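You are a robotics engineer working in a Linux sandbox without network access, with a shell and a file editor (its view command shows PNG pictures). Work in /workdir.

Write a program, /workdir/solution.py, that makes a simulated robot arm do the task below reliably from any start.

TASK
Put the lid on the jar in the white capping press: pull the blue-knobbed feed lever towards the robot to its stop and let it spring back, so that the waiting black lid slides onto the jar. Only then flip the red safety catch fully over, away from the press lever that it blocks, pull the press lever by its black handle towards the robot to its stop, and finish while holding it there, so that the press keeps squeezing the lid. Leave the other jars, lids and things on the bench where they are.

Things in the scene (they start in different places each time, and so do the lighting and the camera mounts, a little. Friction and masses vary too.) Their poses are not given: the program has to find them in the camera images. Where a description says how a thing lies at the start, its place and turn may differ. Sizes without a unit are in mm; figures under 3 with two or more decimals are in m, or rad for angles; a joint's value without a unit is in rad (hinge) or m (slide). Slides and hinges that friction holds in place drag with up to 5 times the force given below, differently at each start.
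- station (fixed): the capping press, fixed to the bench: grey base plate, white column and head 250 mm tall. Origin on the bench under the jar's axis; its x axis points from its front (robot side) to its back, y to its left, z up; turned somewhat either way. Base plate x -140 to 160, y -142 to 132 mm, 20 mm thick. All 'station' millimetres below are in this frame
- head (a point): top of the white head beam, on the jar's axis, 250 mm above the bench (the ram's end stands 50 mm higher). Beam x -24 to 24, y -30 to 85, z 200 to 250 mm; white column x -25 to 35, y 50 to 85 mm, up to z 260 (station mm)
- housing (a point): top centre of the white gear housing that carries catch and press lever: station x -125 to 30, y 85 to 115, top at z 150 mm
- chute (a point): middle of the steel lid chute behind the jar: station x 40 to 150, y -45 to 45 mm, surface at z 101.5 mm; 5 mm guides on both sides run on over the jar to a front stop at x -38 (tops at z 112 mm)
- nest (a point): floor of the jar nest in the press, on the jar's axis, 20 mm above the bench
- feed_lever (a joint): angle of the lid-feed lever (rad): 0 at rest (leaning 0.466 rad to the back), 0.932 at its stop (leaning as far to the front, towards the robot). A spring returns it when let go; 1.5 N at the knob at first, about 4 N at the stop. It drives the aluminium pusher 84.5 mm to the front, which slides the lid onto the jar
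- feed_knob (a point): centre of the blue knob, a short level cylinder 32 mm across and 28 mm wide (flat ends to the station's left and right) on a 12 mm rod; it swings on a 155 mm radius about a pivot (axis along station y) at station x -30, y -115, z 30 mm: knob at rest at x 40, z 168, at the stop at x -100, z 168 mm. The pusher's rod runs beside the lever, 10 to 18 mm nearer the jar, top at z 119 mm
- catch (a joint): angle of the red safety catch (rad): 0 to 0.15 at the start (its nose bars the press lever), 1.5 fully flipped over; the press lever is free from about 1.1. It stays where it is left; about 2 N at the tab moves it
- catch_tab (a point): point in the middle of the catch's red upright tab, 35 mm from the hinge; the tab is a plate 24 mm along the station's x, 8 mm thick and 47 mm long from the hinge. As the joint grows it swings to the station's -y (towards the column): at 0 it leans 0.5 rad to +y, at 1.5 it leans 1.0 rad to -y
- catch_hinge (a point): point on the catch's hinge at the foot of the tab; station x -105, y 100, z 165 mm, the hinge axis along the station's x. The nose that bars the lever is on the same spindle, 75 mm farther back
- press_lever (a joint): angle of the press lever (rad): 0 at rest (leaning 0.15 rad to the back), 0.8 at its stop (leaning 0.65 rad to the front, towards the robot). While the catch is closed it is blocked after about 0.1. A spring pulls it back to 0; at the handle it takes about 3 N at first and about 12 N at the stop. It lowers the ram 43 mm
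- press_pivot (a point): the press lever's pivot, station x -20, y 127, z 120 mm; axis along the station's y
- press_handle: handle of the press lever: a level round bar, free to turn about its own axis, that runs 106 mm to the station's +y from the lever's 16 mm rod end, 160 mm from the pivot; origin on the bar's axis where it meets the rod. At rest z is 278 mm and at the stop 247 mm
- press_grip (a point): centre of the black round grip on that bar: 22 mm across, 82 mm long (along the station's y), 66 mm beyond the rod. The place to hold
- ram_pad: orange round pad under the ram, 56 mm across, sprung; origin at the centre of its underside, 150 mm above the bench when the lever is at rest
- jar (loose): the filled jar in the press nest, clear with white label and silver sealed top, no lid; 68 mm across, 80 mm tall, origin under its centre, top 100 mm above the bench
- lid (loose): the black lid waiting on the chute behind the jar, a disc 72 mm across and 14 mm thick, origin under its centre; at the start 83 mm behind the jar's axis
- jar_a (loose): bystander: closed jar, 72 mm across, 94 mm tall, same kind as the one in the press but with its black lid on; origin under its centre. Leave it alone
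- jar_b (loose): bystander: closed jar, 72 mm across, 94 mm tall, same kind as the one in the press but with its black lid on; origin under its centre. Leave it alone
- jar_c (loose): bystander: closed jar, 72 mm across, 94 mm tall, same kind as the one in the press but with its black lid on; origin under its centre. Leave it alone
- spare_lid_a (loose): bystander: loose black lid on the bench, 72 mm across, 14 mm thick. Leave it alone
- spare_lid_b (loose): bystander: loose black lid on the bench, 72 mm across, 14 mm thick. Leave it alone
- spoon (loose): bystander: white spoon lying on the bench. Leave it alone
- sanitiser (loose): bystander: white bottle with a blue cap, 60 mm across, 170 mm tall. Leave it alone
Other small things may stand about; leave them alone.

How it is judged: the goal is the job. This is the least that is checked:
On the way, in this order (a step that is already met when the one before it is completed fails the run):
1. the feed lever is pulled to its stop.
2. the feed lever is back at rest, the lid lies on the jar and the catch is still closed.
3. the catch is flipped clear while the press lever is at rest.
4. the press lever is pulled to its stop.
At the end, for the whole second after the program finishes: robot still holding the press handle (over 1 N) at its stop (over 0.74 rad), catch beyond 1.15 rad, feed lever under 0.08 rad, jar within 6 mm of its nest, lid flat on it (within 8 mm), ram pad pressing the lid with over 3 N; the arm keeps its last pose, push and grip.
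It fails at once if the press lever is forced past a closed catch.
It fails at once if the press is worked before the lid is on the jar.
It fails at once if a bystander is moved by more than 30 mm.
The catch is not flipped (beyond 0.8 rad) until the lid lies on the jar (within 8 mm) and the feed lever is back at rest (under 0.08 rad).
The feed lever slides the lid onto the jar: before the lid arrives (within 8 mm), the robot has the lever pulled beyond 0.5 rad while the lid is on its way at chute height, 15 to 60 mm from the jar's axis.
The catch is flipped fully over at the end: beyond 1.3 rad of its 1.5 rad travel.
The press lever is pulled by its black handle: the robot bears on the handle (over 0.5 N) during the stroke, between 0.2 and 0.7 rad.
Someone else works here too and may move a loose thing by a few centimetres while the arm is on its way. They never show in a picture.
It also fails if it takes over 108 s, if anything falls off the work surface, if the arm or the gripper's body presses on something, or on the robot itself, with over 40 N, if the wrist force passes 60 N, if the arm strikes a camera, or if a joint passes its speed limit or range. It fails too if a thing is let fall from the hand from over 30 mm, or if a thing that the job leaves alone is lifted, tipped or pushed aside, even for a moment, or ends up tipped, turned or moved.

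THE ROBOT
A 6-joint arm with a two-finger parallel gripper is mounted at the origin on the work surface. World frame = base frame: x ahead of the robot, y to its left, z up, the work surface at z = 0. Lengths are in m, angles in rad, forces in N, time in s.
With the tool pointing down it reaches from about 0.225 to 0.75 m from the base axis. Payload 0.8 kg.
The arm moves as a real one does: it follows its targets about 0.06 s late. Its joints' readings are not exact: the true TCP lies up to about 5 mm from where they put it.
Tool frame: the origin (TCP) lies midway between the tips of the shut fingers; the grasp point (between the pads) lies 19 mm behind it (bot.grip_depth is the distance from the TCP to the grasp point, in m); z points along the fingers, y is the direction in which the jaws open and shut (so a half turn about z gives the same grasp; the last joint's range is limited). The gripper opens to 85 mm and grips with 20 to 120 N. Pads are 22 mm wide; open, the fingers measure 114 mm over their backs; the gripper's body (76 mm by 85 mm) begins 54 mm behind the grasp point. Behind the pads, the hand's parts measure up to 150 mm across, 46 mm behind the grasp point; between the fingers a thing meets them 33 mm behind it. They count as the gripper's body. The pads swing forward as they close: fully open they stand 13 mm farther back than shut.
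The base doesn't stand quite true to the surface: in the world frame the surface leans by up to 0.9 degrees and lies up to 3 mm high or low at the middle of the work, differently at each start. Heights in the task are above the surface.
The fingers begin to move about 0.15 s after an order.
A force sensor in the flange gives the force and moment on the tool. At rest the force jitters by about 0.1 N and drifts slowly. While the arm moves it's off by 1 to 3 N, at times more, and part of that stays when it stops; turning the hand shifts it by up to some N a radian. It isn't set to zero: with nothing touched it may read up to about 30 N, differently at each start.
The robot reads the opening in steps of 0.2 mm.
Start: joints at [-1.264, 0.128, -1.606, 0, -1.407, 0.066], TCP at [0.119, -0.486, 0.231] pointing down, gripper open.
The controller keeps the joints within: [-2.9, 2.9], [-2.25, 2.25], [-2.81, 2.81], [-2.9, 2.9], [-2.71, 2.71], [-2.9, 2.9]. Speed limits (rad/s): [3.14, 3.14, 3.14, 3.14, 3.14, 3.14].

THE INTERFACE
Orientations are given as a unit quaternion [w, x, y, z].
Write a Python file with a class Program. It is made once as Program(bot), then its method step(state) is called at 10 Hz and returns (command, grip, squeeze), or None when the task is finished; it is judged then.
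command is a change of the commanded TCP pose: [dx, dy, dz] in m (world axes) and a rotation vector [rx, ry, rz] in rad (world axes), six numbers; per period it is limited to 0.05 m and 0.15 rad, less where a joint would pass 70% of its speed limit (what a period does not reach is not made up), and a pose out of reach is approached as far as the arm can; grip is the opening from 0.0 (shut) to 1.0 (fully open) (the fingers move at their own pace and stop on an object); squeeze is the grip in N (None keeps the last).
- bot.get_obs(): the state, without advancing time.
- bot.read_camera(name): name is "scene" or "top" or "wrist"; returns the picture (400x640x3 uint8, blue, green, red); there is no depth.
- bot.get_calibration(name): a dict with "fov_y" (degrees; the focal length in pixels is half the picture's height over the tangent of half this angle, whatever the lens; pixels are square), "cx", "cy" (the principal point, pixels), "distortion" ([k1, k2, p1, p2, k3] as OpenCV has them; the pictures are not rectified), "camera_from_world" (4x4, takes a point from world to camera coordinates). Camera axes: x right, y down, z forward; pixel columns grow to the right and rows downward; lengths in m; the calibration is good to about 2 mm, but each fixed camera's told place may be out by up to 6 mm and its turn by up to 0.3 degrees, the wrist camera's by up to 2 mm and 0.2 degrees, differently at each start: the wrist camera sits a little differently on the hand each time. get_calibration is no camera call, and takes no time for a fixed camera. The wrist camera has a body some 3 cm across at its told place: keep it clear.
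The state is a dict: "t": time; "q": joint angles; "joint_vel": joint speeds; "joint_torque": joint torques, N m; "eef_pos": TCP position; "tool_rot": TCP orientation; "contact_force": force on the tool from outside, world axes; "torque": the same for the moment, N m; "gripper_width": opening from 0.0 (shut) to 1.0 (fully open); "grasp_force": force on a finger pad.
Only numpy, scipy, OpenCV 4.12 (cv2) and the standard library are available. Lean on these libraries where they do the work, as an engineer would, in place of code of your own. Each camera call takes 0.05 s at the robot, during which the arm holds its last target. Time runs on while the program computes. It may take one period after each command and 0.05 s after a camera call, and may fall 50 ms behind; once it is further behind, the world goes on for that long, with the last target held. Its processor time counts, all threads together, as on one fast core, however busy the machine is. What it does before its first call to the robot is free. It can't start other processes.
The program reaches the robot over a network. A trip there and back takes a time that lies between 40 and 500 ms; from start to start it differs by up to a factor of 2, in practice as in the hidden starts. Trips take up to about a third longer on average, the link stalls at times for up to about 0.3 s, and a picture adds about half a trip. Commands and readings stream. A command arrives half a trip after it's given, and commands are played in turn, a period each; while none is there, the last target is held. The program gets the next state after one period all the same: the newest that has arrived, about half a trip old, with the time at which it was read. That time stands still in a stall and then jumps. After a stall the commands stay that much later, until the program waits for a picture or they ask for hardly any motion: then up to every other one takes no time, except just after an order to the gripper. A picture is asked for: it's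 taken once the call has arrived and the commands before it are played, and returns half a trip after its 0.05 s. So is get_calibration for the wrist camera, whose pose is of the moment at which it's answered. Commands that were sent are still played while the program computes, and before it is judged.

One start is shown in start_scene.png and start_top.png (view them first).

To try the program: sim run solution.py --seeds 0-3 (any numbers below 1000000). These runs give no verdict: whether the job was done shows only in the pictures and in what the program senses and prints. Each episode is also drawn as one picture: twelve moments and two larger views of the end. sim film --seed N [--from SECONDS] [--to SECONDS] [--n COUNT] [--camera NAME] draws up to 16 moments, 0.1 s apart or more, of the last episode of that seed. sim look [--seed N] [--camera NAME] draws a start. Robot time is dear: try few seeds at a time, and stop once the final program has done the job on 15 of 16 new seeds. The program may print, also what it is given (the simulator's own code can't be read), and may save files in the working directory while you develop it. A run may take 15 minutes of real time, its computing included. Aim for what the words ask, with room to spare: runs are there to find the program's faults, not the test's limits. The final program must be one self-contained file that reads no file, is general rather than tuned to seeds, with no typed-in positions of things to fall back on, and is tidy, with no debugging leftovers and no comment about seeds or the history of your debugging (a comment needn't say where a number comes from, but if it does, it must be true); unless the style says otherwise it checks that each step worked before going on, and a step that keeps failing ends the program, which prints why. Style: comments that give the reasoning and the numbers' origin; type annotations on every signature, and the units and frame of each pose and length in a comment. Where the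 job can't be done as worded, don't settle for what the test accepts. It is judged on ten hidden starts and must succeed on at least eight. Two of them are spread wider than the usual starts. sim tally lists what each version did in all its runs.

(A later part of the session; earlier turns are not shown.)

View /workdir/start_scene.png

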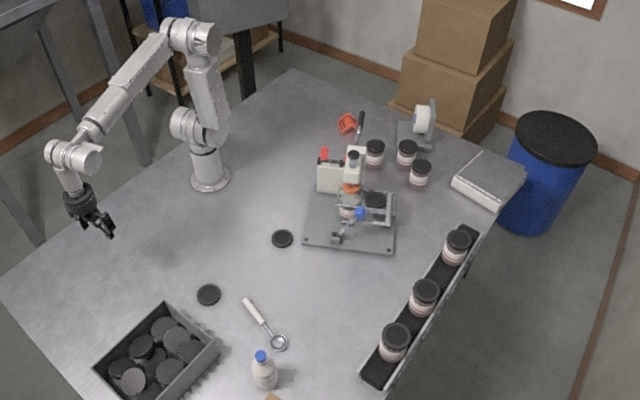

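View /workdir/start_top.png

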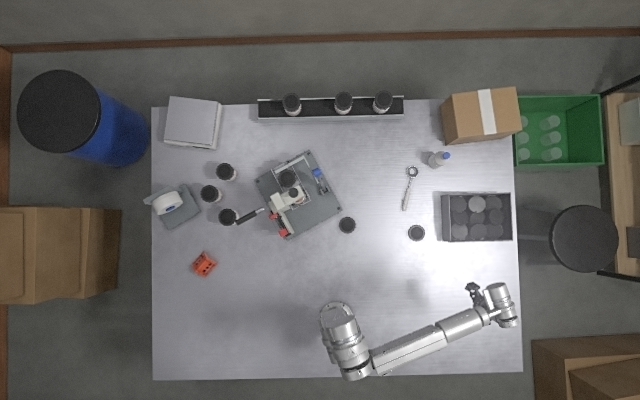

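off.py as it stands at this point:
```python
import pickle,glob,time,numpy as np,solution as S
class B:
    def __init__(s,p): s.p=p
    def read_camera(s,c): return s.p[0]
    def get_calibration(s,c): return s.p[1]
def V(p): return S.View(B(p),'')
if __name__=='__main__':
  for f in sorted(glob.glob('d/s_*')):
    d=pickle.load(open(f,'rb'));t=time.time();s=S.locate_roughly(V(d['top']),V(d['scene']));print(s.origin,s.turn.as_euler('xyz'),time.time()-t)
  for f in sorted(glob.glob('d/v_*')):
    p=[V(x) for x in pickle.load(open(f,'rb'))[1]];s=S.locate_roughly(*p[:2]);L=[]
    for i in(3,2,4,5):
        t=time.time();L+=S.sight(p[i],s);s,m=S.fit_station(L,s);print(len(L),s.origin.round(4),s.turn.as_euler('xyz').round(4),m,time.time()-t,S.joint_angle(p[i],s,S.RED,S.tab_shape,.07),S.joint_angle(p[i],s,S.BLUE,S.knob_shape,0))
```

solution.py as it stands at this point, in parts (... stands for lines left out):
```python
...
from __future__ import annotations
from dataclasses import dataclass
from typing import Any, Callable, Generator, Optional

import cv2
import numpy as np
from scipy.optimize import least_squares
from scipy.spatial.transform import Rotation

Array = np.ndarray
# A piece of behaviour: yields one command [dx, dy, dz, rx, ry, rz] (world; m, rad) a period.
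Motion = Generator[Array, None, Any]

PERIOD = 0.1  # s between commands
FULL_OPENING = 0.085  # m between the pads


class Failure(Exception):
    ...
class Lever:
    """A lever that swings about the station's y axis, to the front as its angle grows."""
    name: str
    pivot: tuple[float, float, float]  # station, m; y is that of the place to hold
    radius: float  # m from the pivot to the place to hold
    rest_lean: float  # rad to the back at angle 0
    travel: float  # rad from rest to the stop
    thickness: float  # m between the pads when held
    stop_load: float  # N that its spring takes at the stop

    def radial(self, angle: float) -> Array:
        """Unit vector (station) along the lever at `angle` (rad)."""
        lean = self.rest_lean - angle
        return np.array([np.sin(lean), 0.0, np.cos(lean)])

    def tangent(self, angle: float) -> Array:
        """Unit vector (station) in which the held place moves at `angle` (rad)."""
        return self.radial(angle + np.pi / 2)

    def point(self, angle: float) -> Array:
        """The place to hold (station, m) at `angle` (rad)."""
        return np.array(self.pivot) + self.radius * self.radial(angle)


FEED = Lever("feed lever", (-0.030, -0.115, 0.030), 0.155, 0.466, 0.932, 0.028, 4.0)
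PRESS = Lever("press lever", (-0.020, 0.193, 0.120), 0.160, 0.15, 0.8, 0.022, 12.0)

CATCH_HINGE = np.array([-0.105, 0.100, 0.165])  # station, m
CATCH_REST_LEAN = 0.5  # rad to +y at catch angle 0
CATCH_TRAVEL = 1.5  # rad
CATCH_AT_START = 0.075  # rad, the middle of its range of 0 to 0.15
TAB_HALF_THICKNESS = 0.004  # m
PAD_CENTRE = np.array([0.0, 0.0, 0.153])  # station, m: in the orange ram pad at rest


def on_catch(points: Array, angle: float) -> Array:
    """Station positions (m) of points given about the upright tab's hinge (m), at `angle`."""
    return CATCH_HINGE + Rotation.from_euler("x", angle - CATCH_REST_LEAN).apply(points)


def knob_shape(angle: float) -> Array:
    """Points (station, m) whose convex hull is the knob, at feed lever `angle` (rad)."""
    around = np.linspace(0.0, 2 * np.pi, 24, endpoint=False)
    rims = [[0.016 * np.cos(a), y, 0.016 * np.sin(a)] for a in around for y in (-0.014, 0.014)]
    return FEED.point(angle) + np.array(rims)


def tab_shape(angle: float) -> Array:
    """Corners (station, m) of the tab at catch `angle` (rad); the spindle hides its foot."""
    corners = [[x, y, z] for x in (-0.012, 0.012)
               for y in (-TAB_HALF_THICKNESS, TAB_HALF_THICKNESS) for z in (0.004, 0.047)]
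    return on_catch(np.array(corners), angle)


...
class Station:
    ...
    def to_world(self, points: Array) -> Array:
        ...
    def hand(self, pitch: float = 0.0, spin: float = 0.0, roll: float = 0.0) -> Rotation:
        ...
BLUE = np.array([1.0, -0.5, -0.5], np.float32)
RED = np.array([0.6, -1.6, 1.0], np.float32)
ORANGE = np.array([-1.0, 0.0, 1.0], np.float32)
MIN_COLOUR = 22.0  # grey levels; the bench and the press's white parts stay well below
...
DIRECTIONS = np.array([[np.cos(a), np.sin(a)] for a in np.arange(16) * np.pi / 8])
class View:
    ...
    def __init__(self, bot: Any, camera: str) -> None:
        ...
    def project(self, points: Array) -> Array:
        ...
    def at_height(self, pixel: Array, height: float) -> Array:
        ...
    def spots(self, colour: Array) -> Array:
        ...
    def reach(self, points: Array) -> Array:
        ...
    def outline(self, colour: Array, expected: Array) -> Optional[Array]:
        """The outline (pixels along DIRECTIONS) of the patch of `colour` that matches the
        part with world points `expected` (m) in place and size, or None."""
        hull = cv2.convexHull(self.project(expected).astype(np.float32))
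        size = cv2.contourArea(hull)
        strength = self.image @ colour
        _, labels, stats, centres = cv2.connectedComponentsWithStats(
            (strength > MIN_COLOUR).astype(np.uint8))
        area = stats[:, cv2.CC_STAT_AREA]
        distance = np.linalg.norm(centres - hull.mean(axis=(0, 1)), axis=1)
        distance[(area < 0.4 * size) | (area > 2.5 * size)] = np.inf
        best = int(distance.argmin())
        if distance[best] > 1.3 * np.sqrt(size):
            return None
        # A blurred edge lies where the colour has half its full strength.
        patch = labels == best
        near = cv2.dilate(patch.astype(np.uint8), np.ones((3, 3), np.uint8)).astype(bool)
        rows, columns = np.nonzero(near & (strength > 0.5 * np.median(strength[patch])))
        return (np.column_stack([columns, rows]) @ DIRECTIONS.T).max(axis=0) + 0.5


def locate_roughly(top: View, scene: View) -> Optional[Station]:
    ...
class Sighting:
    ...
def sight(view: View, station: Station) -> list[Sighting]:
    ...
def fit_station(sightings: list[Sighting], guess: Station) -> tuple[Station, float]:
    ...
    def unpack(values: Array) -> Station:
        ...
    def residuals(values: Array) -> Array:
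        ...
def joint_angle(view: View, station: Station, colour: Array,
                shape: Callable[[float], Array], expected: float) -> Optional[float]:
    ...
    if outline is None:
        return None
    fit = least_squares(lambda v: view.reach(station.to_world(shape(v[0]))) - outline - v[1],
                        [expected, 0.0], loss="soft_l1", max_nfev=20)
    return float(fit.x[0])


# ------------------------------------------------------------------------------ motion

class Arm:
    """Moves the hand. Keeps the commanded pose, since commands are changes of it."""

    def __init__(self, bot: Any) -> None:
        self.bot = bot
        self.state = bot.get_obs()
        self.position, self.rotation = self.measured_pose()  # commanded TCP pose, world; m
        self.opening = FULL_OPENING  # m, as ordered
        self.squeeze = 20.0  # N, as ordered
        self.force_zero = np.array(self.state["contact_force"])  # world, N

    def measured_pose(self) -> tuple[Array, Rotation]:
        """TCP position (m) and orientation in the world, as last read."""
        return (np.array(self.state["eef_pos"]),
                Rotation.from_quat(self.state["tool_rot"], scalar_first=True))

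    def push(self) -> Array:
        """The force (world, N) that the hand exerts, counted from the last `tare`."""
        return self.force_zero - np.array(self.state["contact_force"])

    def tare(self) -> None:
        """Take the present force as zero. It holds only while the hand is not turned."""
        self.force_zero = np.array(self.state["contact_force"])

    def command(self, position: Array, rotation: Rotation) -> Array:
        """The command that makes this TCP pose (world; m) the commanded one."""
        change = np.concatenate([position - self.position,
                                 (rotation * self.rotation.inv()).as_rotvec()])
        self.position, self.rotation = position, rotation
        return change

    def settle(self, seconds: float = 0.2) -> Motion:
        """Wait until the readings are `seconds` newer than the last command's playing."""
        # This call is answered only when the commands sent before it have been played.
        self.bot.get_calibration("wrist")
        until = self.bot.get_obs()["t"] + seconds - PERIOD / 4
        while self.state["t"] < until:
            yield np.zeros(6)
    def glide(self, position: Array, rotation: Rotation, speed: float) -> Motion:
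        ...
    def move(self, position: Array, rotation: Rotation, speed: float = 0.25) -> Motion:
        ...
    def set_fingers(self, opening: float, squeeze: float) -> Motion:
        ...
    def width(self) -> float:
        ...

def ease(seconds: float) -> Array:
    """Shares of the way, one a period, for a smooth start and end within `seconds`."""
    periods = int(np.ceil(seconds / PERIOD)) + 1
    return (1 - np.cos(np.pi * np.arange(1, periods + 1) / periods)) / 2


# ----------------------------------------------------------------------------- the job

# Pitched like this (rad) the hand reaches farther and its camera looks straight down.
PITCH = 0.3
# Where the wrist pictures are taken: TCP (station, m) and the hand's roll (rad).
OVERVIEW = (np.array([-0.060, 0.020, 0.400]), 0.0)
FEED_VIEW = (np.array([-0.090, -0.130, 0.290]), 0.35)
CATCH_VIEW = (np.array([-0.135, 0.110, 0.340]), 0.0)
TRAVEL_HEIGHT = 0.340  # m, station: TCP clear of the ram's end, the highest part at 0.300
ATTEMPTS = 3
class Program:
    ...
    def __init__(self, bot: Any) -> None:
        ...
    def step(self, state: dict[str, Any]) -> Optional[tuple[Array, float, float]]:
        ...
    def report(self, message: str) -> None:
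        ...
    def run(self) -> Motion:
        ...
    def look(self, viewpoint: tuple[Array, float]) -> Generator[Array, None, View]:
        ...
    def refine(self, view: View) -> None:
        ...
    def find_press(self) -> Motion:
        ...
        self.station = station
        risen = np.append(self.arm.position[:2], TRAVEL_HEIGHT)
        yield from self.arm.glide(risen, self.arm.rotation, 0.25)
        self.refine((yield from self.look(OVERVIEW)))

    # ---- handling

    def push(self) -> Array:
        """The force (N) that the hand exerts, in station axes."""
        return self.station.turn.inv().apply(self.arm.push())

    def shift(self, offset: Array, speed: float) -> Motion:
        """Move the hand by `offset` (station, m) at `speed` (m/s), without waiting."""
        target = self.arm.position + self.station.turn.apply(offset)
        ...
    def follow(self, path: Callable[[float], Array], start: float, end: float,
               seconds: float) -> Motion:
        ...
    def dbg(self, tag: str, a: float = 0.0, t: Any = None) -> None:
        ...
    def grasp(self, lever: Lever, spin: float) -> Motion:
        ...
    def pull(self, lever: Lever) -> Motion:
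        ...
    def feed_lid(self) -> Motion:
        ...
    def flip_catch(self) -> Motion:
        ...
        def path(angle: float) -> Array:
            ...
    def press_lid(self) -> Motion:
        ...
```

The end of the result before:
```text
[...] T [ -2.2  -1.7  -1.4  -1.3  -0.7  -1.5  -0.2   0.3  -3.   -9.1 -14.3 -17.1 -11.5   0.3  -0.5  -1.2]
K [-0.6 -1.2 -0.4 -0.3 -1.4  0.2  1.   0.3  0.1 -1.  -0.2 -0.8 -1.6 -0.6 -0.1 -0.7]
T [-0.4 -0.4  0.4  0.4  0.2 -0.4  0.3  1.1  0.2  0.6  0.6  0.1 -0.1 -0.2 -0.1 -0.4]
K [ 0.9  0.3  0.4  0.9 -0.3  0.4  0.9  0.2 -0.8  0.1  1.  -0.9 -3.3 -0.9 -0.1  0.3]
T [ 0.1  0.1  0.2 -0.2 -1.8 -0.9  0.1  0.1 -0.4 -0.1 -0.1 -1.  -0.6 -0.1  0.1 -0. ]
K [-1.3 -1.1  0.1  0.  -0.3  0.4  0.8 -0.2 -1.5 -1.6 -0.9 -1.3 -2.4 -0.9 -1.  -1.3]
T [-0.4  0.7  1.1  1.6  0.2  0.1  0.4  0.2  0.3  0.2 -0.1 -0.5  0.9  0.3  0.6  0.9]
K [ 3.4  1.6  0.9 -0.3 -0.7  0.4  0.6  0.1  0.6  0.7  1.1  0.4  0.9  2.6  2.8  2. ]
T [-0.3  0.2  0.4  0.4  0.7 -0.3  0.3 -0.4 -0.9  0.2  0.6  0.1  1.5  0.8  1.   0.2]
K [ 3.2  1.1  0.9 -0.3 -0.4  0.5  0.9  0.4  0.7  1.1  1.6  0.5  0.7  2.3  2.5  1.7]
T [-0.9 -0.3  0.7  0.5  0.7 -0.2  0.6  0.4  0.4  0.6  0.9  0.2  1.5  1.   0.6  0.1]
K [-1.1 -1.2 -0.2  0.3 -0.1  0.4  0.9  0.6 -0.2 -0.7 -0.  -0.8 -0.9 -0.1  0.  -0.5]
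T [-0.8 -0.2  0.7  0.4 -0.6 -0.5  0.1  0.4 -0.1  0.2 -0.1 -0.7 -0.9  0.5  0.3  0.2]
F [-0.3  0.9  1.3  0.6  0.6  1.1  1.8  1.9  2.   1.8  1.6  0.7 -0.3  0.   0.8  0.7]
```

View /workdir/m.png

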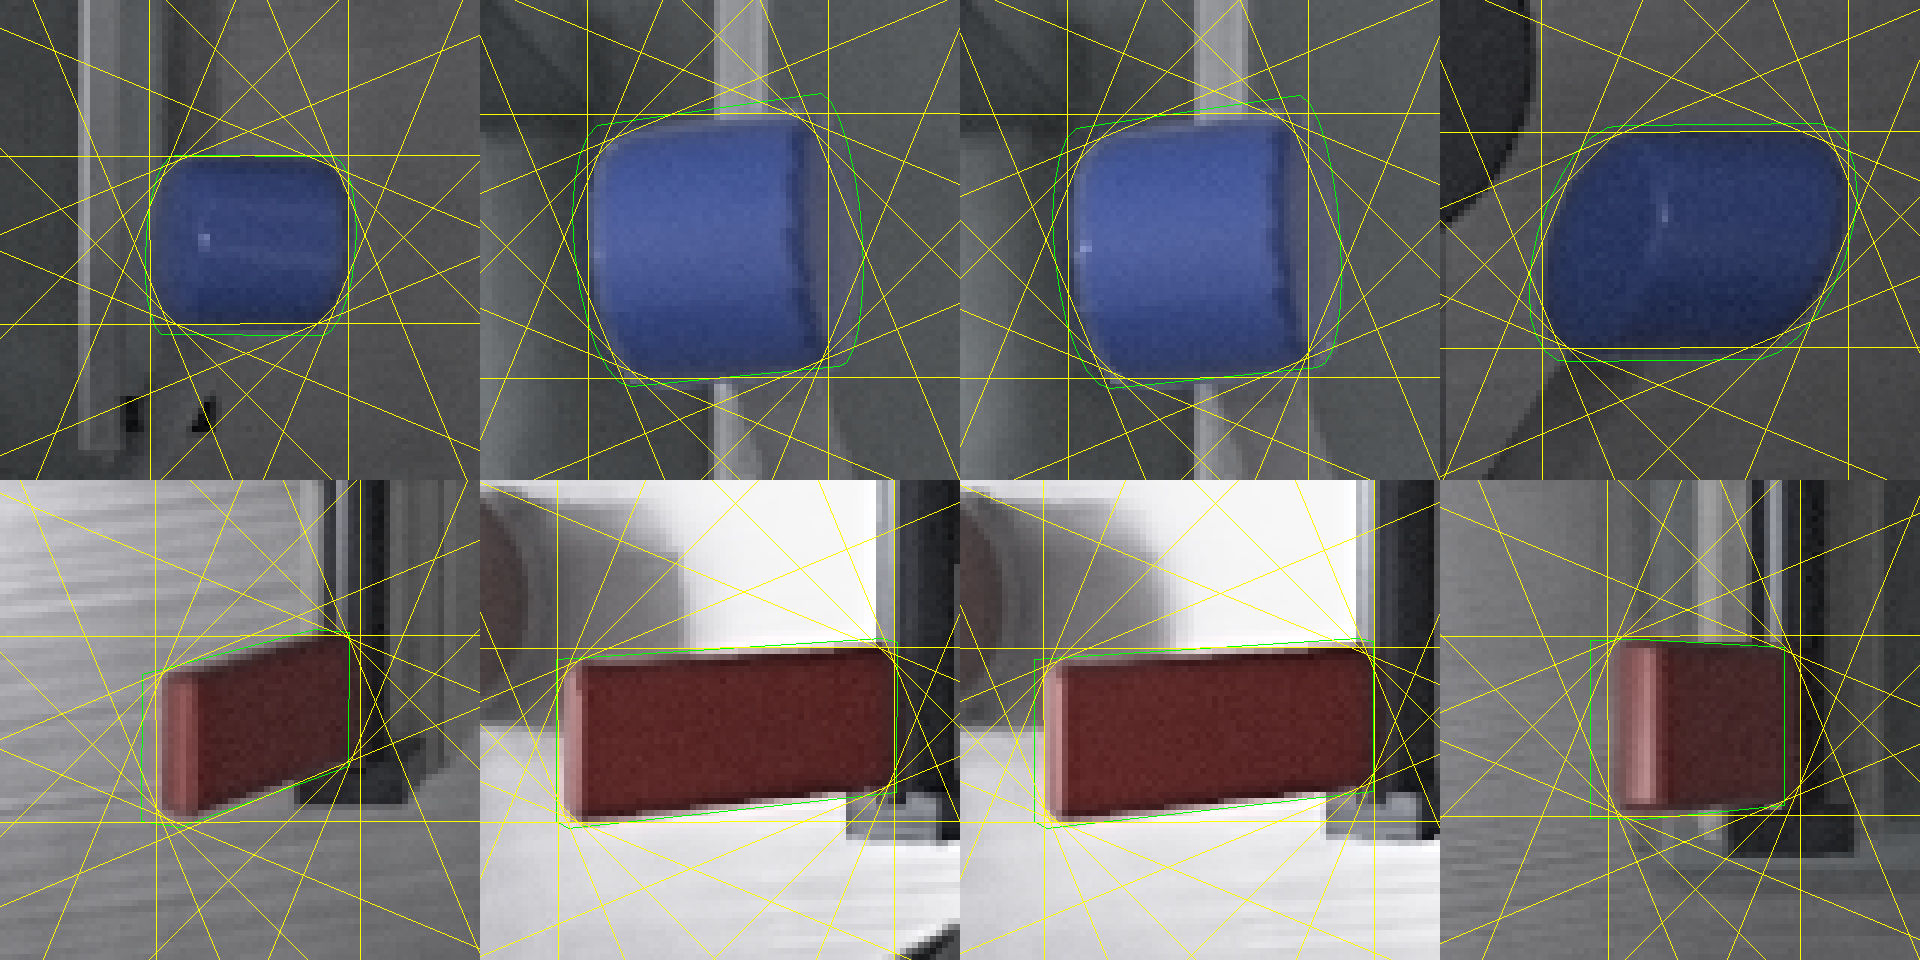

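```bash
cd /workdir; python3 - <<'E'
s=open('solution.py').read()
s=s.replace('''    rims = [[0.016 * np.cos(a), y, 0.016 * np.sin(a)] for a in around for y in (-0.014, 0.014)]
''','''    # (radius, y) of its rims, which in the pictures are rounded off by about 2 mm.
    profile = [(0.014, -0.014), (0.016, -0.012), (0.016, 0.012), (0.014, 0.014)]
    rims = [[r * np.cos(a), y, r * np.sin(a)] for a in around for r, y in profile]
''')
s=s.replace('''        strength = self.image @ colour
        _, labels''','''        # The opening wipes out thin things of the same colour, like the jars' red stripes.
        strength = cv2.morphologyEx(self.image @ colour, cv2.MORPH_OPEN, np.ones((5, 5)))
        _, labels''')
s=s.replace('''        # A blurred edge lies where the colour has half its full strength.
''','''        # The edge is taken well below full strength, because faces seen aslant look pale.
''').replace("0.5 * np.median(strength[patch])","0.35 * np.median(strength[patch])").replace("np.ones((3, 3), np.uint8)).astype(bool)","np.ones((5, 5))).astype(bool)")
open('solution.py','w').write(s)
E
python3 t.py; python3 off.py | tail -8
```

```text
[ 8.6153 47.0906 10.3357  5.838  -1.7492  0.2371] 0.8138259304118769
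[[ 0.5138  0.1537 -0.0021 -0.0105 -0.0015  0.0721  0.2064]
 [ 0.5254  0.0473  0.0007 -0.0058 -0.0002 -0.3948  0.2501]
 [ 0.5994  0.0221 -0.0041 -0.0139  0.0052 -0.1444  0.2122]]
K [ 1.7 -0.1 -0.5 -0.7 -0.2 -0.3 -0.1 -0.3  0.   0.1  0.8  0.8  1.   1.4  0.8  1.5]
T [-1.2 -0.5 -0.2 -0.8  0.8 -1.  -0.7 -0.2 -0.2 -0.  -0.  -0.5 -1.4  0.3  0.4 -0.1]
K [-0.9 -1.2 -0.4 -0.1 -0.6  0.4  0.  -0.5 -0.5 -0.5 -0.8 -0.4 -0.3 -0.1 -0.3 -0.6]
T [-0.9 -0.3  0.2 -0.2  0.4  0.3  0.7  0.8  0.3  0.4  0.3 -0.4  0.3 -0.  -0.1 -0.2]
K [-0.2 -0.4 -0.2  0.3  0.9  0.2 -0.2 -0.8 -0.8 -1.3 -0.8 -0.7 -1.4 -0.5 -0.7 -0.9]
T [-0.5 -0.4 -0.1 -0.3 -1.  -0.7  0.   0.  -0.5 -0.2 -0.9 -1.3 -2.2 -0.3  0.1 -0.3]
K [ 2.3 -0.2 -0.6 -0.7 -0.  -0.4 -0.3 -0.3  0.7  0.4  1.   1.2  1.5  2.   1.4  1.5]
T [-2.1 -1.4 -1.  -1.2 -0.1 -1.3 -0.3  0.3 -2.6 -1.4 -2.3 -2.8  1.8  0.1 -0.2 -1. ]
K [-0.2 -0.6 -0.5  0.3  0.4  0.5  0.2  0.1 -0.3 -0.4 -0.6 -0.6 -0.3 -0.  -0.6 -0.4]
T [-0.6 -0.   0.5  0.1  0.6  0.1  0.9  1.1  0.4  0.5  0.4 -0.4  0.2 -0.4  0.1 -0.4]
K [ 0.   0.1 -0.2  0.8  1.4  0.5  0.6 -0.5 -1.  -0.2  0.3 -0.8 -0.9 -0.4 -0.3 -0.6]
T [-0.   0.3  0.6 -0.3 -1.3 -0.8  0.  -0.2 -0.1 -0.1 -0.1 -1.1 -0.4 -0.3  0.3  0.1]
K [-0.8 -0.7  0.2  0.4  0.8  0.8  0.1  0.  -0.9 -0.9 -0.8 -0.9 -1.3 -0.4 -0.9 -1. ]
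T [ 0.2  0.6  1.2  1.2  0.7 -0.1  0.4  0.3 -0.4  0.2 -0.2 -0.8  1.1  0.5  0.6  0.4]
K [ 2.1  0.8  0.1 -0.2  0.2  0.3 -0.  -0.3  0.4  0.   0.7  1.2  1.6  2.1  1.7  1.6]
T [-0.6 -0.2  0.6  0.3  1.2 -0.4 -0.3 -0.4 -0.3  0.   0.  -0.1  0.7  0.8  1.1  0.6]
K [ 1.8  0.1  0.1 -0.1  0.4  0.   0.2  0.3  1.5  0.4  1.3  1.1  2.4  1.9  0.7  1.1]
T [-1.1 -0.3  0.2  0.1  1.1  0.1  0.7  0.2  0.   0.7  1.   0.5  0.8  0.3  0.8 -0.3]
K [-0.7 -1.5 -0.4  0.2  1.1  0.8  0.8 -0.2 -0.2 -0.7 -1.  -0.4  0.1  0.1 -0.5 -1.6]
T [-1.  -0.1  0.3  0.1 -1.2 -0.4  0.1  0.5  0.3  0.1  0.1 -0.5 -1.4  0.3  0.5 -0. ]
F [ 0.2  0.8  0.7  0.4 -0.   0.9  1.9  2.1  1.5  1.6  1.6  0.5 -0.9 -0.3  0.2  0.5]
2 [ 0.5135  0.1542 -0.0037] [-0.      0.0004  0.0773] 0.24981869548765975 0.03413653373718262 0.07148299791675584 -5.730050068356395e-06
4 [ 0.5132  0.1551 -0.0018] [-0.001   0.0004  0.0736] 0.4363348543644354 0.04322361946105957 0.09252216594409182 0.0036300526537474927
6 [ 0.5133  0.1548 -0.0016] [-0.0012  0.0016  0.0745] 0.4503201446509495 0.06459522247314453 0.13956969245079706 -0.003653645511793509
7 [ 0.5129  0.1548 -0.0016] [0.0003 0.0056 0.074 ] 0.6632261377027504 0.060428619384765625 0.21684951057977828 None
2 [ 0.5251  0.047  -0.0019] [ 1.000e-04  1.000e-04 -3.863e-01] 0.25001473096339016 0.021195173263549805 0.08368096214534645 1.592611092065809e-06
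4 [0.5249 0.0485 0.001 ] [ 0.0006  0.003  -0.3931] 0.573792290346596 0.0254209041595459 0.06848254468993067 0.0053101815702990655
6 [0.5249 0.0484 0.0012] [ 0.0009  0.0046 -0.3924] 0.4676968588815112 0.03339862823486328 0.18643415090592258 -0.0037922809632032887
7 [0.5244 0.0485 0.0013] [ 0.0014  0.0078 -0.3918] 0.4521724656401469 0.030946016311645508 0.20303296213902514 None
```

```bash
cd /workdir; python3 - <<'E'
s=open('solution.py').read()
# --- force zero in the tool frame
s=s.replace('''        self.force_zero = np.array(self.state["contact_force"])  # world, N
''','''        self.force_zero = np.zeros(3)  # the force sensor's offset, tool axes, N
''')
a=s.index('    def push(self) -> Array:\n        """The force (world');b=s.index('    def command(self')
s=s[:a]+'''    def tare(self) -> None:
        """Take the present force as zero. The sensor's offset turns with the hand."""
        self.force_zero = self.measured_pose()[1].inv().apply(self.state["contact_force"])

    def push(self) -> Array:
        """The force (world, N) that the hand exerts, counted from the last `tare`."""
        return self.measured_pose()[1].apply(self.force_zero) - self.state["contact_force"]

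    def lag(self) -> Array:
        """How far (world, m) the TCP is held back from its commanded position."""
        return self.position - self.state["eef_pos"]

'''+s[b:]
s=s.replace('''    def radial(self, angle: float) -> Array:
        """Unit vector (station) along the lever at `angle` (rad)."""
        lean = self.rest_lean - angle
        return np.array([np.sin(lean), 0.0, np.cos(lean)])

    def tangent(self, angle: float) -> Array:
        """Unit vector (station) in which the held place moves at `angle` (rad)."""
        return self.radial(angle + np.pi / 2)

''','')
s=s.replace('''        return np.array(self.pivot) + self.radius * self.radial(angle)
''','''        lean = self.rest_lean - angle
        return np.array(self.pivot) + self.radius * np.array([np.sin(lean), 0.0, np.cos(lean)])
''')
s=s.replace('''    stop_load: float  # N that its spring takes at the stop
''','').replace("0.028, 4.0)","0.028)").replace("0.022, 12.0)","0.022)")
s=s.replace('''TAB_HALF_THICKNESS = 0.004  # m
''','''TAB_HALF_THICKNESS = 0.004  # m
TAB_LENGTH = 0.047  # m from the hinge
''').replace('''    corners = [[x, y, z] for x in (-0.012, 0.012)
               for y in (-TAB_HALF_THICKNESS, TAB_HALF_THICKNESS) for z in (0.004, 0.047)]''','''    corners = [[x, y, z] for x in (-0.012, 0.012)
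               for y in (-TAB_HALF_THICKNESS, TAB_HALF_THICKNESS) for z in (0.004, TAB_LENGTH)]''')
s=s.replace('''# ------------------------------------------------------------------------------ motion
''','''def jar_top_brightness(view: View, station: Station) -> float:
    """Brightness of the jar's top as a share of the picture's, which cancels the exposure.

    The patch lies in the front half, which the lid covers last, and on the right, where the
    ram pad does not hide it from the feed lever's side."""
    patch = [[x, y, 0.114]  # station, m: at the height of the top of a lid on the jar
             for x in np.linspace(-0.020, -0.010, 6) for y in np.linspace(-0.020, -0.010, 6)]
    columns, rows = view.project(station.to_world(np.array(patch))).round().astype(int).T
    grey = view.image.mean(axis=2)
    return float(np.median(grey[rows, columns]) / np.median(grey))


# ------------------------------------------------------------------------------ motion
''')
s=s[:s.index('# ----------------------------------------------------------------------------- the job')]
s+='''# ----------------------------------------------------------------------------- strokes

# The arm gives by about 1 mm for 2 N. Readings come up to half a second late, so a stroke is
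# made in pieces, with a look at the force after each, and a stop is felt for in small steps.
FEEL_STEP = 0.002  # m
FEEL_BEFORE, FEEL_BEYOND = 0.002, 0.018  # m before and beyond the stop's expected place
STOP_RISE = 7.0  # N more than before the stop: twice the sensor's error after a move
JAM_FORCE = 25.0  # N: twice what the stiffest lever should take


class Stroke:
    """Leads a joint of the press along its arc.

    `path` gives the TCP pose (world; m) for a joint angle (rad), `radius` (m) is the arm at
    which the hand acts, and `travel` (rad) is the angle of the stop."""

    def __init__(self, arm: Arm, path: Callable[[float], Pose], radius: float,
                 travel: float) -> None:
        self.arm, self.path, self.radius, self.travel = arm, path, radius, travel
        self.angle = 0.0  # rad, as commanded

    def heading(self) -> Array:
        """Unit vector (world) along the path at the present angle."""
        chord = self.path(self.angle + 0.01)[0] - self.path(self.angle - 0.01)[0]
        return chord / np.linalg.norm(chord)

    def load(self) -> float:
        """The push (N) along the path."""
        return float(self.arm.push() @ self.heading())

    def reached(self) -> float:
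        """The joint's angle (rad): as commanded, less what the arm has given."""
        return self.angle - float(self.arm.lag() @ self.heading()) / self.radius

    def swing(self, angle: float, seconds: float) -> Motion:
        """Follow the path to `angle` (rad) within `seconds`, and wait for the readings."""
        for share in ease(seconds):
            yield self.arm.command(*self.path(self.angle + share * (angle - self.angle)))
        self.angle = angle
        yield from self.arm.settle()
        print(f"      {self.arm.state['t']:.1f} a={angle:.3f} got={self.reached():.3f} load={self.load():.1f} f={self.arm.push().round(1)} w={self.arm.width()*1e3:.1f}")  # DBG

    def run_to_stop(self, pieces: int) -> Generator[Array, None, bool]:
        """Go to the stop and stay there, pushing. True if it was felt where it should be."""
        near_stop = self.travel - FEEL_BEFORE / self.radius
        for angle in np.linspace(self.angle, near_stop, pieces + 1)[1:]:
            yield from self.swing(angle, 0.6)
            if np.linalg.norm(self.arm.push()) > JAM_FORCE:
                return False
        free_load = self.load()
        while self.angle < self.travel + FEEL_BEYOND / self.radius:
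            yield from self.swing(self.angle + FEEL_STEP / self.radius, 0.0)
            if self.load() > free_load + STOP_RISE:
                # 7 mm covers the errors of the fitted pose and of the joint readings.
                return self.reached() > self.travel - 0.007 / self.radius
        return False


def lever_path(station: Station, lever: Lever, hand: Rotation, turning: bool,
               depth: float) -> Callable[[float], Pose]:
    """TCP poses (world; m) that keep the grasp point, `depth` (m) behind the TCP, on a lever.

    `hand` is the tool's orientation (world) at rest; a `turning` hand turns with the lever."""
    axis = station.turn.apply([0.0, -1.0, 0.0])

    def path(angle: float) -> Pose:
        rotation = Rotation.from_rotvec(axis * angle) * hand if turning else hand
        return station.to_world(lever.point(angle)) + rotation.apply([0, 0, depth]), rotation

    return path


# The shut fingers push the tab this far (m) from the hinge. Their backs step outwards a little
# higher up, and would hook the tab's end if they reached down much farther.
TAB_PUSH_RADIUS = 0.035


def catch_path(station: Station) -> Callable[[float], Pose]:
    """TCP poses (world; m) that keep the shut fingers' tip against the tab."""
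    # Leaning 0.3 rad away from the tab takes the step in the fingers' backs clear of it.
    hand = station.hand(roll=-0.3)
    edge_to_tcp = hand.apply([0.0, -0.007, 0.0])  # m: the shut tips are about 14 mm thick
    overlap = np.array([0.0, 0.0, TAB_LENGTH - TAB_PUSH_RADIUS])  # m

    def path(angle: float) -> Pose:
        if angle < CATCH_REST_LEAN:  # the tab leans towards the fingers: its end touches them
            edge = on_catch(np.array([0.0, TAB_HALF_THICKNESS, TAB_LENGTH]), angle) - overlap
        else:  # it leans away: the fingertip's edge touches its face
            edge = on_catch(np.array([0.0, TAB_HALF_THICKNESS, TAB_PUSH_RADIUS]), angle)
        return station.to_world(edge) + edge_to_tcp, hand

    return path


# ----------------------------------------------------------------------------- the job

# Pitched like this (rad) the hand reaches farther and its camera looks straight down.
PITCH = 0.3
# Where the wrist pictures are taken: TCP (station, m) and the hand's roll (rad). All three lie
# in front of the head, so the straight ways between them and to the levers are free.
OVERVIEW = (np.array([-0.060, 0.020, 0.400]), 0.0)
FEED_VIEW = (np.array([-0.090, -0.130, 0.290]), 0.35)
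CATCH_VIEW = (np.array([-0.135, 0.110, 0.340]), 0.0)
TRAVEL_HEIGHT = 0.340  # m, world: TCP clear of the ram's end, the highest part at 0.300
STAND_OFF = 0.080  # m from which a lever is approached along the fingers
JAW_CLEARANCE = 0.030  # m wider than the part; a fully open hand would come near the head
SQUEEZE = 50.0  # N: holds against the 20 N or so that a lever takes at its stop
ATTEMPTS = 3


class Program:
    """The job as one generator, advanced by a period at each call of `step`."""

    def __init__(self, bot: Any) -> None:
        self.bot = bot
        self.arm = Arm(bot)
        self.station: Station  # set by find_press
        self.sightings: list[Sighting] = []
        self.job = self.run()

    def step(self, state: dict[str, Any]) -> Optional[tuple[Array, float, float]]:
        """The next (command, grip, squeeze), or None once the job is done or given up."""
        self.arm.state = state
        try:
            command = next(self.job)
        except StopIteration:
            return None
        except Failure as failure:
            self.report(f"giving up: {failure}")
            return None
        return command, self.arm.opening / FULL_OPENING, self.arm.squeeze

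    def report(self, message: str) -> None:
        """Print a line of progress."""
        print(f"{self.arm.state['t']:5.1f} s  {message}")

    def run(self) -> Motion:
        """The whole job, in the order that the press demands."""
        yield from self.find_press()
        yield from self.feed_lid()
        yield from self.flip_catch()
        yield from self.press_lid()
        self.report("done: holding the press lever at its stop")

    def look(self, viewpoint: tuple[Array, float]) -> Generator[Array, None, View]:
        """Take a wrist picture from one of the viewpoints."""
        place, roll = viewpoint
        yield from self.arm.move(self.station.to_world(place),
                                 self.station.hand(PITCH, roll=roll))
        return View(self.bot, "wrist")

    def refine(self, view: View) -> None:
        """Fit the press's pose anew, with one more picture of the knob and tab at rest."""
        self.sightings += sight(view, self.station)
        if len({s.is_knob for s in self.sightings}) < 2:
            raise Failure("the wrist camera does not show both the knob and the tab")
        self.station, misfit = fit_station(self.sightings, self.station)
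        self.report(f"press at {np.round(self.station.origin, 3)} m, turned "
                    f"{self.station.turn.as_euler('xyz')[2]:.3f} rad "
                    f"({len(self.sightings)} outlines, misfit {misfit:.1f} px)")
        if misfit > 2.5:  # pixels; a right fit leaves under 1
            raise Failure("the knob and the tab do not fit the press's shape")

    def find_press(self) -> Motion:
        """Find the press with the fixed cameras, then look at it from above."""
        for _ in range(ATTEMPTS):
            station = locate_roughly(View(self.bot, "top"), View(self.bot, "scene"))
            if station is not None:
                break
        else:
            raise Failure("the fixed cameras do not show the press")
        self.station = station
        risen = np.append(self.arm.position[:2], TRAVEL_HEIGHT)
        yield from self.arm.glide(risen, self.arm.rotation, 0.25)
        self.refine((yield from self.look(OVERVIEW)))

    def back_off(self) -> Motion:
        """Draw the hand straight back from what it worked on."""
        away = self.arm.rotation.apply([0.0, 0.0, -STAND_OFF])
        yield from self.arm.glide(self.arm.position + away, self.arm.rotation, 0.15)

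    def pull(self, lever: Lever, stroke: Stroke) -> Generator[Array, None, bool]:
        """Take hold of a lever at rest and pull it. True if it is now held at its stop."""
        tcp, hand = stroke.path(0.0)
        self.arm.opening = lever.thickness + JAW_CLEARANCE
        yield from self.arm.move(tcp - hand.apply([0.0, 0.0, STAND_OFF]), hand)
        yield from self.arm.move(tcp, hand, 0.08)
        self.arm.tare()
        yield from self.arm.set_fingers(0.0, SQUEEZE)
        if not self.holds(lever):
            self.report(f"missed the {lever.name}: fingers {self.arm.width():.3f} m apart")
            return False
        # Five pieces keep the first short enough to notice a press lever that is still barred.
        at_stop = (yield from stroke.run_to_stop(pieces=5)) and self.holds(lever)
        self.report(f"{lever.name} {'at' if at_stop else 'NOT at'} its stop: "
                    f"{stroke.reached():.3f} rad, {stroke.load():.1f} N")
        return at_stop

    def holds(self, lever: Lever) -> bool:
        """Whether the fingers are squeezing something as thick as this lever's grip."""
        return (abs(self.arm.width() - lever.thickness) < 0.005
                and self.arm.state["grasp_force"] > 5.0)

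    def let_go(self, lever: Lever) -> Motion:
        """Open the fingers, so that the lever's spring takes it back, and get clear."""
        yield from self.arm.set_fingers(lever.thickness + JAW_CLEARANCE, SQUEEZE)
        yield from self.back_off()

    def feed_lid(self) -> Motion:
        """Pull the feed lever to its stop and let it spring back; see the lid on the jar."""
        view = yield from self.look(FEED_VIEW)
        self.refine(view)
        bare = jar_top_brightness(view, self.station)
        # The knob is held by its flat ends and would creep out of a hand that did not turn
        # with it. The fingers start out pointing to the front, the less so the farther the
        # knob is from the base, as that pitch costs reach.
        distance = np.linalg.norm(self.station.to_world(FEED.point(0.0))[:2])
        hand = self.station.hand(float(np.interp(distance, [0.50, 0.75], [-0.40, 0.05])))
        path = lever_path(self.station, FEED, hand, True, self.bot.grip_depth)
        for _ in range(ATTEMPTS):
            at_stop = yield from self.pull(FEED, Stroke(self.arm, path, FEED.radius, FEED.travel))
            yield from self.let_go(FEED)
            view = yield from self.look(FEED_VIEW)
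            angle = joint_angle(view, self.station, BLUE, knob_shape, 0.0)
            if angle is None or angle > 0.06:
                raise Failure("the feed lever has not sprung back to rest")
            # The black lid shows less than half as bright as the jar's silver seal.
            share = jar_top_brightness(view, self.station) / bare
            self.report(f"feed lever back at {angle:.3f} rad, jar top {share:.2f} as bright")
            if at_stop and share < 0.7:
                self.refine(view)
                return
        raise Failure("a full stroke of the feed lever did not put the lid on the jar")

    def flip_catch(self) -> Motion:
        """Push the catch's tab over to its stop with the shut fingers; see it lie there."""
        self.refine((yield from self.look(CATCH_VIEW)))
        path = catch_path(self.station)
        tcp, hand = path(0.0)
        beside = tcp + self.station.turn.apply([0.0, 0.012, 0.0])  # clear of the closed tab
        self.arm.opening = 0.0
        for _ in range(ATTEMPTS):
            yield from self.arm.move(beside - hand.apply([0.0, 0.0, STAND_OFF]), hand)
            yield from self.arm.move(beside, hand, 0.08)
            self.arm.tare()
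            yield from self.arm.glide(tcp, hand, 0.04)
            stroke = Stroke(self.arm, path, TAB_PUSH_RADIUS, CATCH_TRAVEL)
            at_stop = yield from stroke.run_to_stop(pieces=3)
            self.report(f"catch {'at' if at_stop else 'NOT at'} its stop: "
                        f"{stroke.reached():.2f} rad, {stroke.load():.1f} N")
            yield from self.back_off()
            view = yield from self.look(OVERVIEW)
            angle = joint_angle(view, self.station, RED, tab_shape, CATCH_TRAVEL)
            self.report("no tab seen there" if angle is None else f"catch seen at {angle:.2f} rad")
            if at_stop and angle is not None and angle > 1.35:
                return
        raise Failure("the safety catch does not flip fully over")

    def press_lid(self) -> Motion:
        """Pull the press lever by its handle to its stop, and keep pushing there."""
        # The jaws close across the bar, with the camera on the side away from the press. The
        # bar turns freely, so the hand need not.
        hand = self.station.hand(PITCH, spin=np.pi / 2)
        path = lever_path(self.station, PRESS, hand, False, self.bot.grip_depth)
        for _ in range(ATTEMPTS):
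            stroke = Stroke(self.arm, path, PRESS.radius, PRESS.travel)
            if (yield from self.pull(PRESS, stroke)):
                return
            if self.holds(PRESS):  # its spring is strong: lead it back
                yield from stroke.swing(0.0, 2.0)
            yield from self.let_go(PRESS)
        raise Failure("the press lever cannot be pulled to its stop")
'''
s=s.replace('''Array = np.ndarray
''','''Array = np.ndarray
Pose = tuple[Array, Rotation]  # TCP position (m) and orientation, in the world
''').replace("def measured_pose(self) -> tuple[Array, Rotation]","def measured_pose(self) -> Pose")
open('solution.py','w').write(s)
E
cat solution.py wrap.txt > dev.py; sim run dev.py --seeds 4-5
```

```text
seed 4: ran (47.07 s)
  peaks (forces smoothed over 0.04 s; joint_speed as a share of its limit): {'wrist_N': 17.45, 'joint_speed': 0.62}
  printed:
      4.8 s  press at [ 0.572  0.059 -0.001] m, turned -0.442 rad (2 outlines, misfit 0.2 px)
      6.7 s  press at [ 0.571  0.058 -0.001] m, turned -0.443 rad (4 outlines, misfit 0.6 px)
          12.2 a=0.184 got=0.184 load=-0.9 f=[-2.  -3.3 -4.3] w=27.2
          13.3 a=0.368 got=0.365 load=-3.9 f=[  0.6  -5.1 -10.2] w=27.2
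          14.4 a=0.551 got=0.546 load=-5.6 f=[  4.4  -5.6 -12.7] w=27.2
          15.5 a=0.735 got=0.724 load=-6.8 f=[ 10.2  -5.1 -17.1] w=27.2
          16.7 a=0.919 got=0.901 load=-7.2 f=[ 18.   -5.6 -23.4] w=27.2
     16.7 s  feed lever NOT at its stop: 0.901 rad, -7.2 N
     19.4 s  feed lever back at 0.008 rad, jar top 0.29 as bright
          24.9 a=0.184 got=0.184 load=-0.7 f=[-1.7 -3.7 -2.2] w=27.2
          26.0 a=0.368 got=0.366 load=-3.7 f=[ 0.6 -5.  -8.4] w=27.2
          27.1 a=0.551 got=0.546 load=-6.4 f=[  5.3  -5.8 -12.8] w=27.2
          28.2 a=0.735 got=0.724 load=-7.5 f=[ 10.6  -5.3 -16.4] w=27.2
          29.5 a=0.919 got=0.902 load=-8.0 f=[ 18.8  -5.4 -22.6] w=27.2
     29.5 s  feed lever NOT at its stop: 0.902 rad, -8.0 N
     32.1 s  feed lever back at 0.006 rad, jar top 0.30 as bright
          37.9 a=0.184 got=0.183 load=-0.8 f=[-2.1 -4.1 -3.3] w=27.2
          39.0 a=0.368 got=0.366 load=-3.8 f=[ 0.7 -4.6 -9.6] w=27.2
          40.1 a=0.551 got=0.546 load=-5.8 f=[  4.9  -5.2 -12.9] w=27.2
          41.3 a=0.735 got=0.725 load=-6.8 f=[ 10.1  -5.  -16.9] w=27.2
          42.5 a=0.919 got=0.902 load=-6.7 f=[ 17.6  -5.1 -23.4] w=27.2
     42.5 s  feed lever NOT at its stop: 0.902 rad, -6.7 N
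     45.1 s  feed lever back at 0.007 rad, jar top 0.30 as bright
     45.1 s  giving up: a full stroke of the feed lever did not put the lid on the jar
seed 5: ran (60.94 s)
  peaks (forces smoothed over 0.04 s; joint_speed as a share of its limit): {'wrist_N': 16.76, 'joint_speed': 0.45}
  printed:
      5.0 s  press at [ 0.597  0.115 -0.004] m, turned 0.493 rad (2 outlines, misfit 0.2 px)
      6.8 s  press at [ 0.597  0.116 -0.002] m, turned 0.490 rad (4 outlines, misfit 0.6 px)
          12.2 a=0.184 got=0.188 load=-1.0 f=[-1.2  2.8 -2.4] w=27.2
          13.3 a=0.368 got=0.372 load=-3.0 f=[-0.3  6.9 -0.6] w=27.2
          14.4 a=0.551 got=0.555 load=-4.2 f=[ 0.9  7.4 -1.1] w=27.2
          15.6 a=0.735 got=0.738 load=-6.6 f=[ 3.6  8.3 -1.4] w=27.2
          16.7 a=0.919 got=0.917 load=-8.8 f=[ 9.4  7.3 -5.2] w=27.2
          17.2 a=0.932 got=0.929 load=-8.3 f=[ 9.2  6.4 -4.7] w=27.2
          17.8 a=0.945 got=0.943 load=-7.9 f=[ 9.6  5.  -4.6] w=27.2
          18.3 a=0.958 got=0.955 load=-6.5 f=[ 9.5  3.7 -6.2] w=27.2
          18.8 a=0.971 got=0.962 load=0.7 f=[-0.8  1.2 -1.2] w=27.2
     18.8 s  feed lever at its stop: 0.962 rad, 0.7 N
     21.8 s  feed lever back at 0.001 rad, jar top 0.16 as bright
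     21.8 s  press at [ 0.597  0.116 -0.002] m, turned 0.489 rad (6 outlines, misfit 0.5 px)
     24.0 s  press at [ 0.597  0.116 -0.002] m, turned 0.490 rad (8 outlines, misfit 0.7 px)
          28.8 a=0.481 got=0.497 load=2.5 f=[ 1.8 -1.7  0.8] w=-0.0
          29.9 a=0.962 got=0.963 load=2.3 f=[ 1.5 -1.4 -1.5] w=-0.0
          31.1 a=1.443 got=1.445 load=2.0 f=[ 0.4 -0.3 -2.3] w=0.0
          31.7 a=1.500 got=1.489 load=2.5 f=[ 0.7  0.3 -3.2] w=0.0
          32.2 a=1.557 got=1.553 load=2.5 f=[ 0.6  0.3 -3. ] w=0.0
          32.8 a=1.614 got=1.593 load=7.6 f=[ 3.4 -0.7 -7.6] w=-0.0
          33.3 a=1.671 got=1.605 load=15.3 f=[  7.6  -2.9 -14.1] w=-0.0
     33.3 s  catch at its stop: 1.61 rad, 15.3 N
     35.3 s  no tab seen there
          40.6 a=0.481 got=0.500 load=0.3 f=[ 0.2 -0.3 -0.1] w=0.0
          41.7 a=0.962 got=0.965 load=0.1 f=[-0.2 -0.3  0.2] w=0.0
          43.0 a=1.443 got=1.441 load=0.6 f=[ 0.6 -0.5 -0.2] w=0.0
          43.5 a=1.500 got=1.489 load=0.1 f=[ 0.3 -0.3  0.1] w=0.0
          44.1 a=1.557 got=1.555 load=0.3 f=[ 0.3 -0.2 -0.2] w=0.0
          44.7 a=1.614 got=1.588 load=5.2 f=[ 2.4 -1.5 -4.6] w=-0.0
          45.2 a=1.671 got=1.606 load=16.4 f=[  8.4  -4.5 -14.4] w=-0.0
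     45.2 s  catch at its stop: 1.61 rad, 16.4 N
     47.1 s  no tab seen there
          52.2 a=0.481 got=0.500 load=0.2 f=[0.5 0.1 0. ] w=0.0
          53.4 a=0.962 got=0.965 load=0.2 f=[ 0.  -0.  -0.4] w=0.0
          54.8 a=1.443 got=1.436 load=0.2 f=[ 0.2  0.1 -0.3] w=0.0
          55.5 a=1.500 got=1.497 load=0.0 f=[ 0.  -0.1  0. ] w=0.0
          56.0 a=1.557 got=1.549 load=0.3 f=[ 0.5 -0.3  0. ] w=0.0
          56.5 a=1.614 got=1.591 load=6.7 f=[ 3. -2. -6.] w=-0.0
          57.0 a=1.671 got=1.603 load=14.4 f=[  7.7  -3.8 -12.7] w=-0.0
     57.0 s  catch at its stop: 1.60 rad, 14.4 N
     59.0 s  no tab seen there
     59.0 s  giving up: the safety catch does not flip fully over
seed 4 drawn, picture: /workdir/pics/film_9_4.png
seed 5 drawn, picture: /workdir/pics/film_9_5.png
2 run
```

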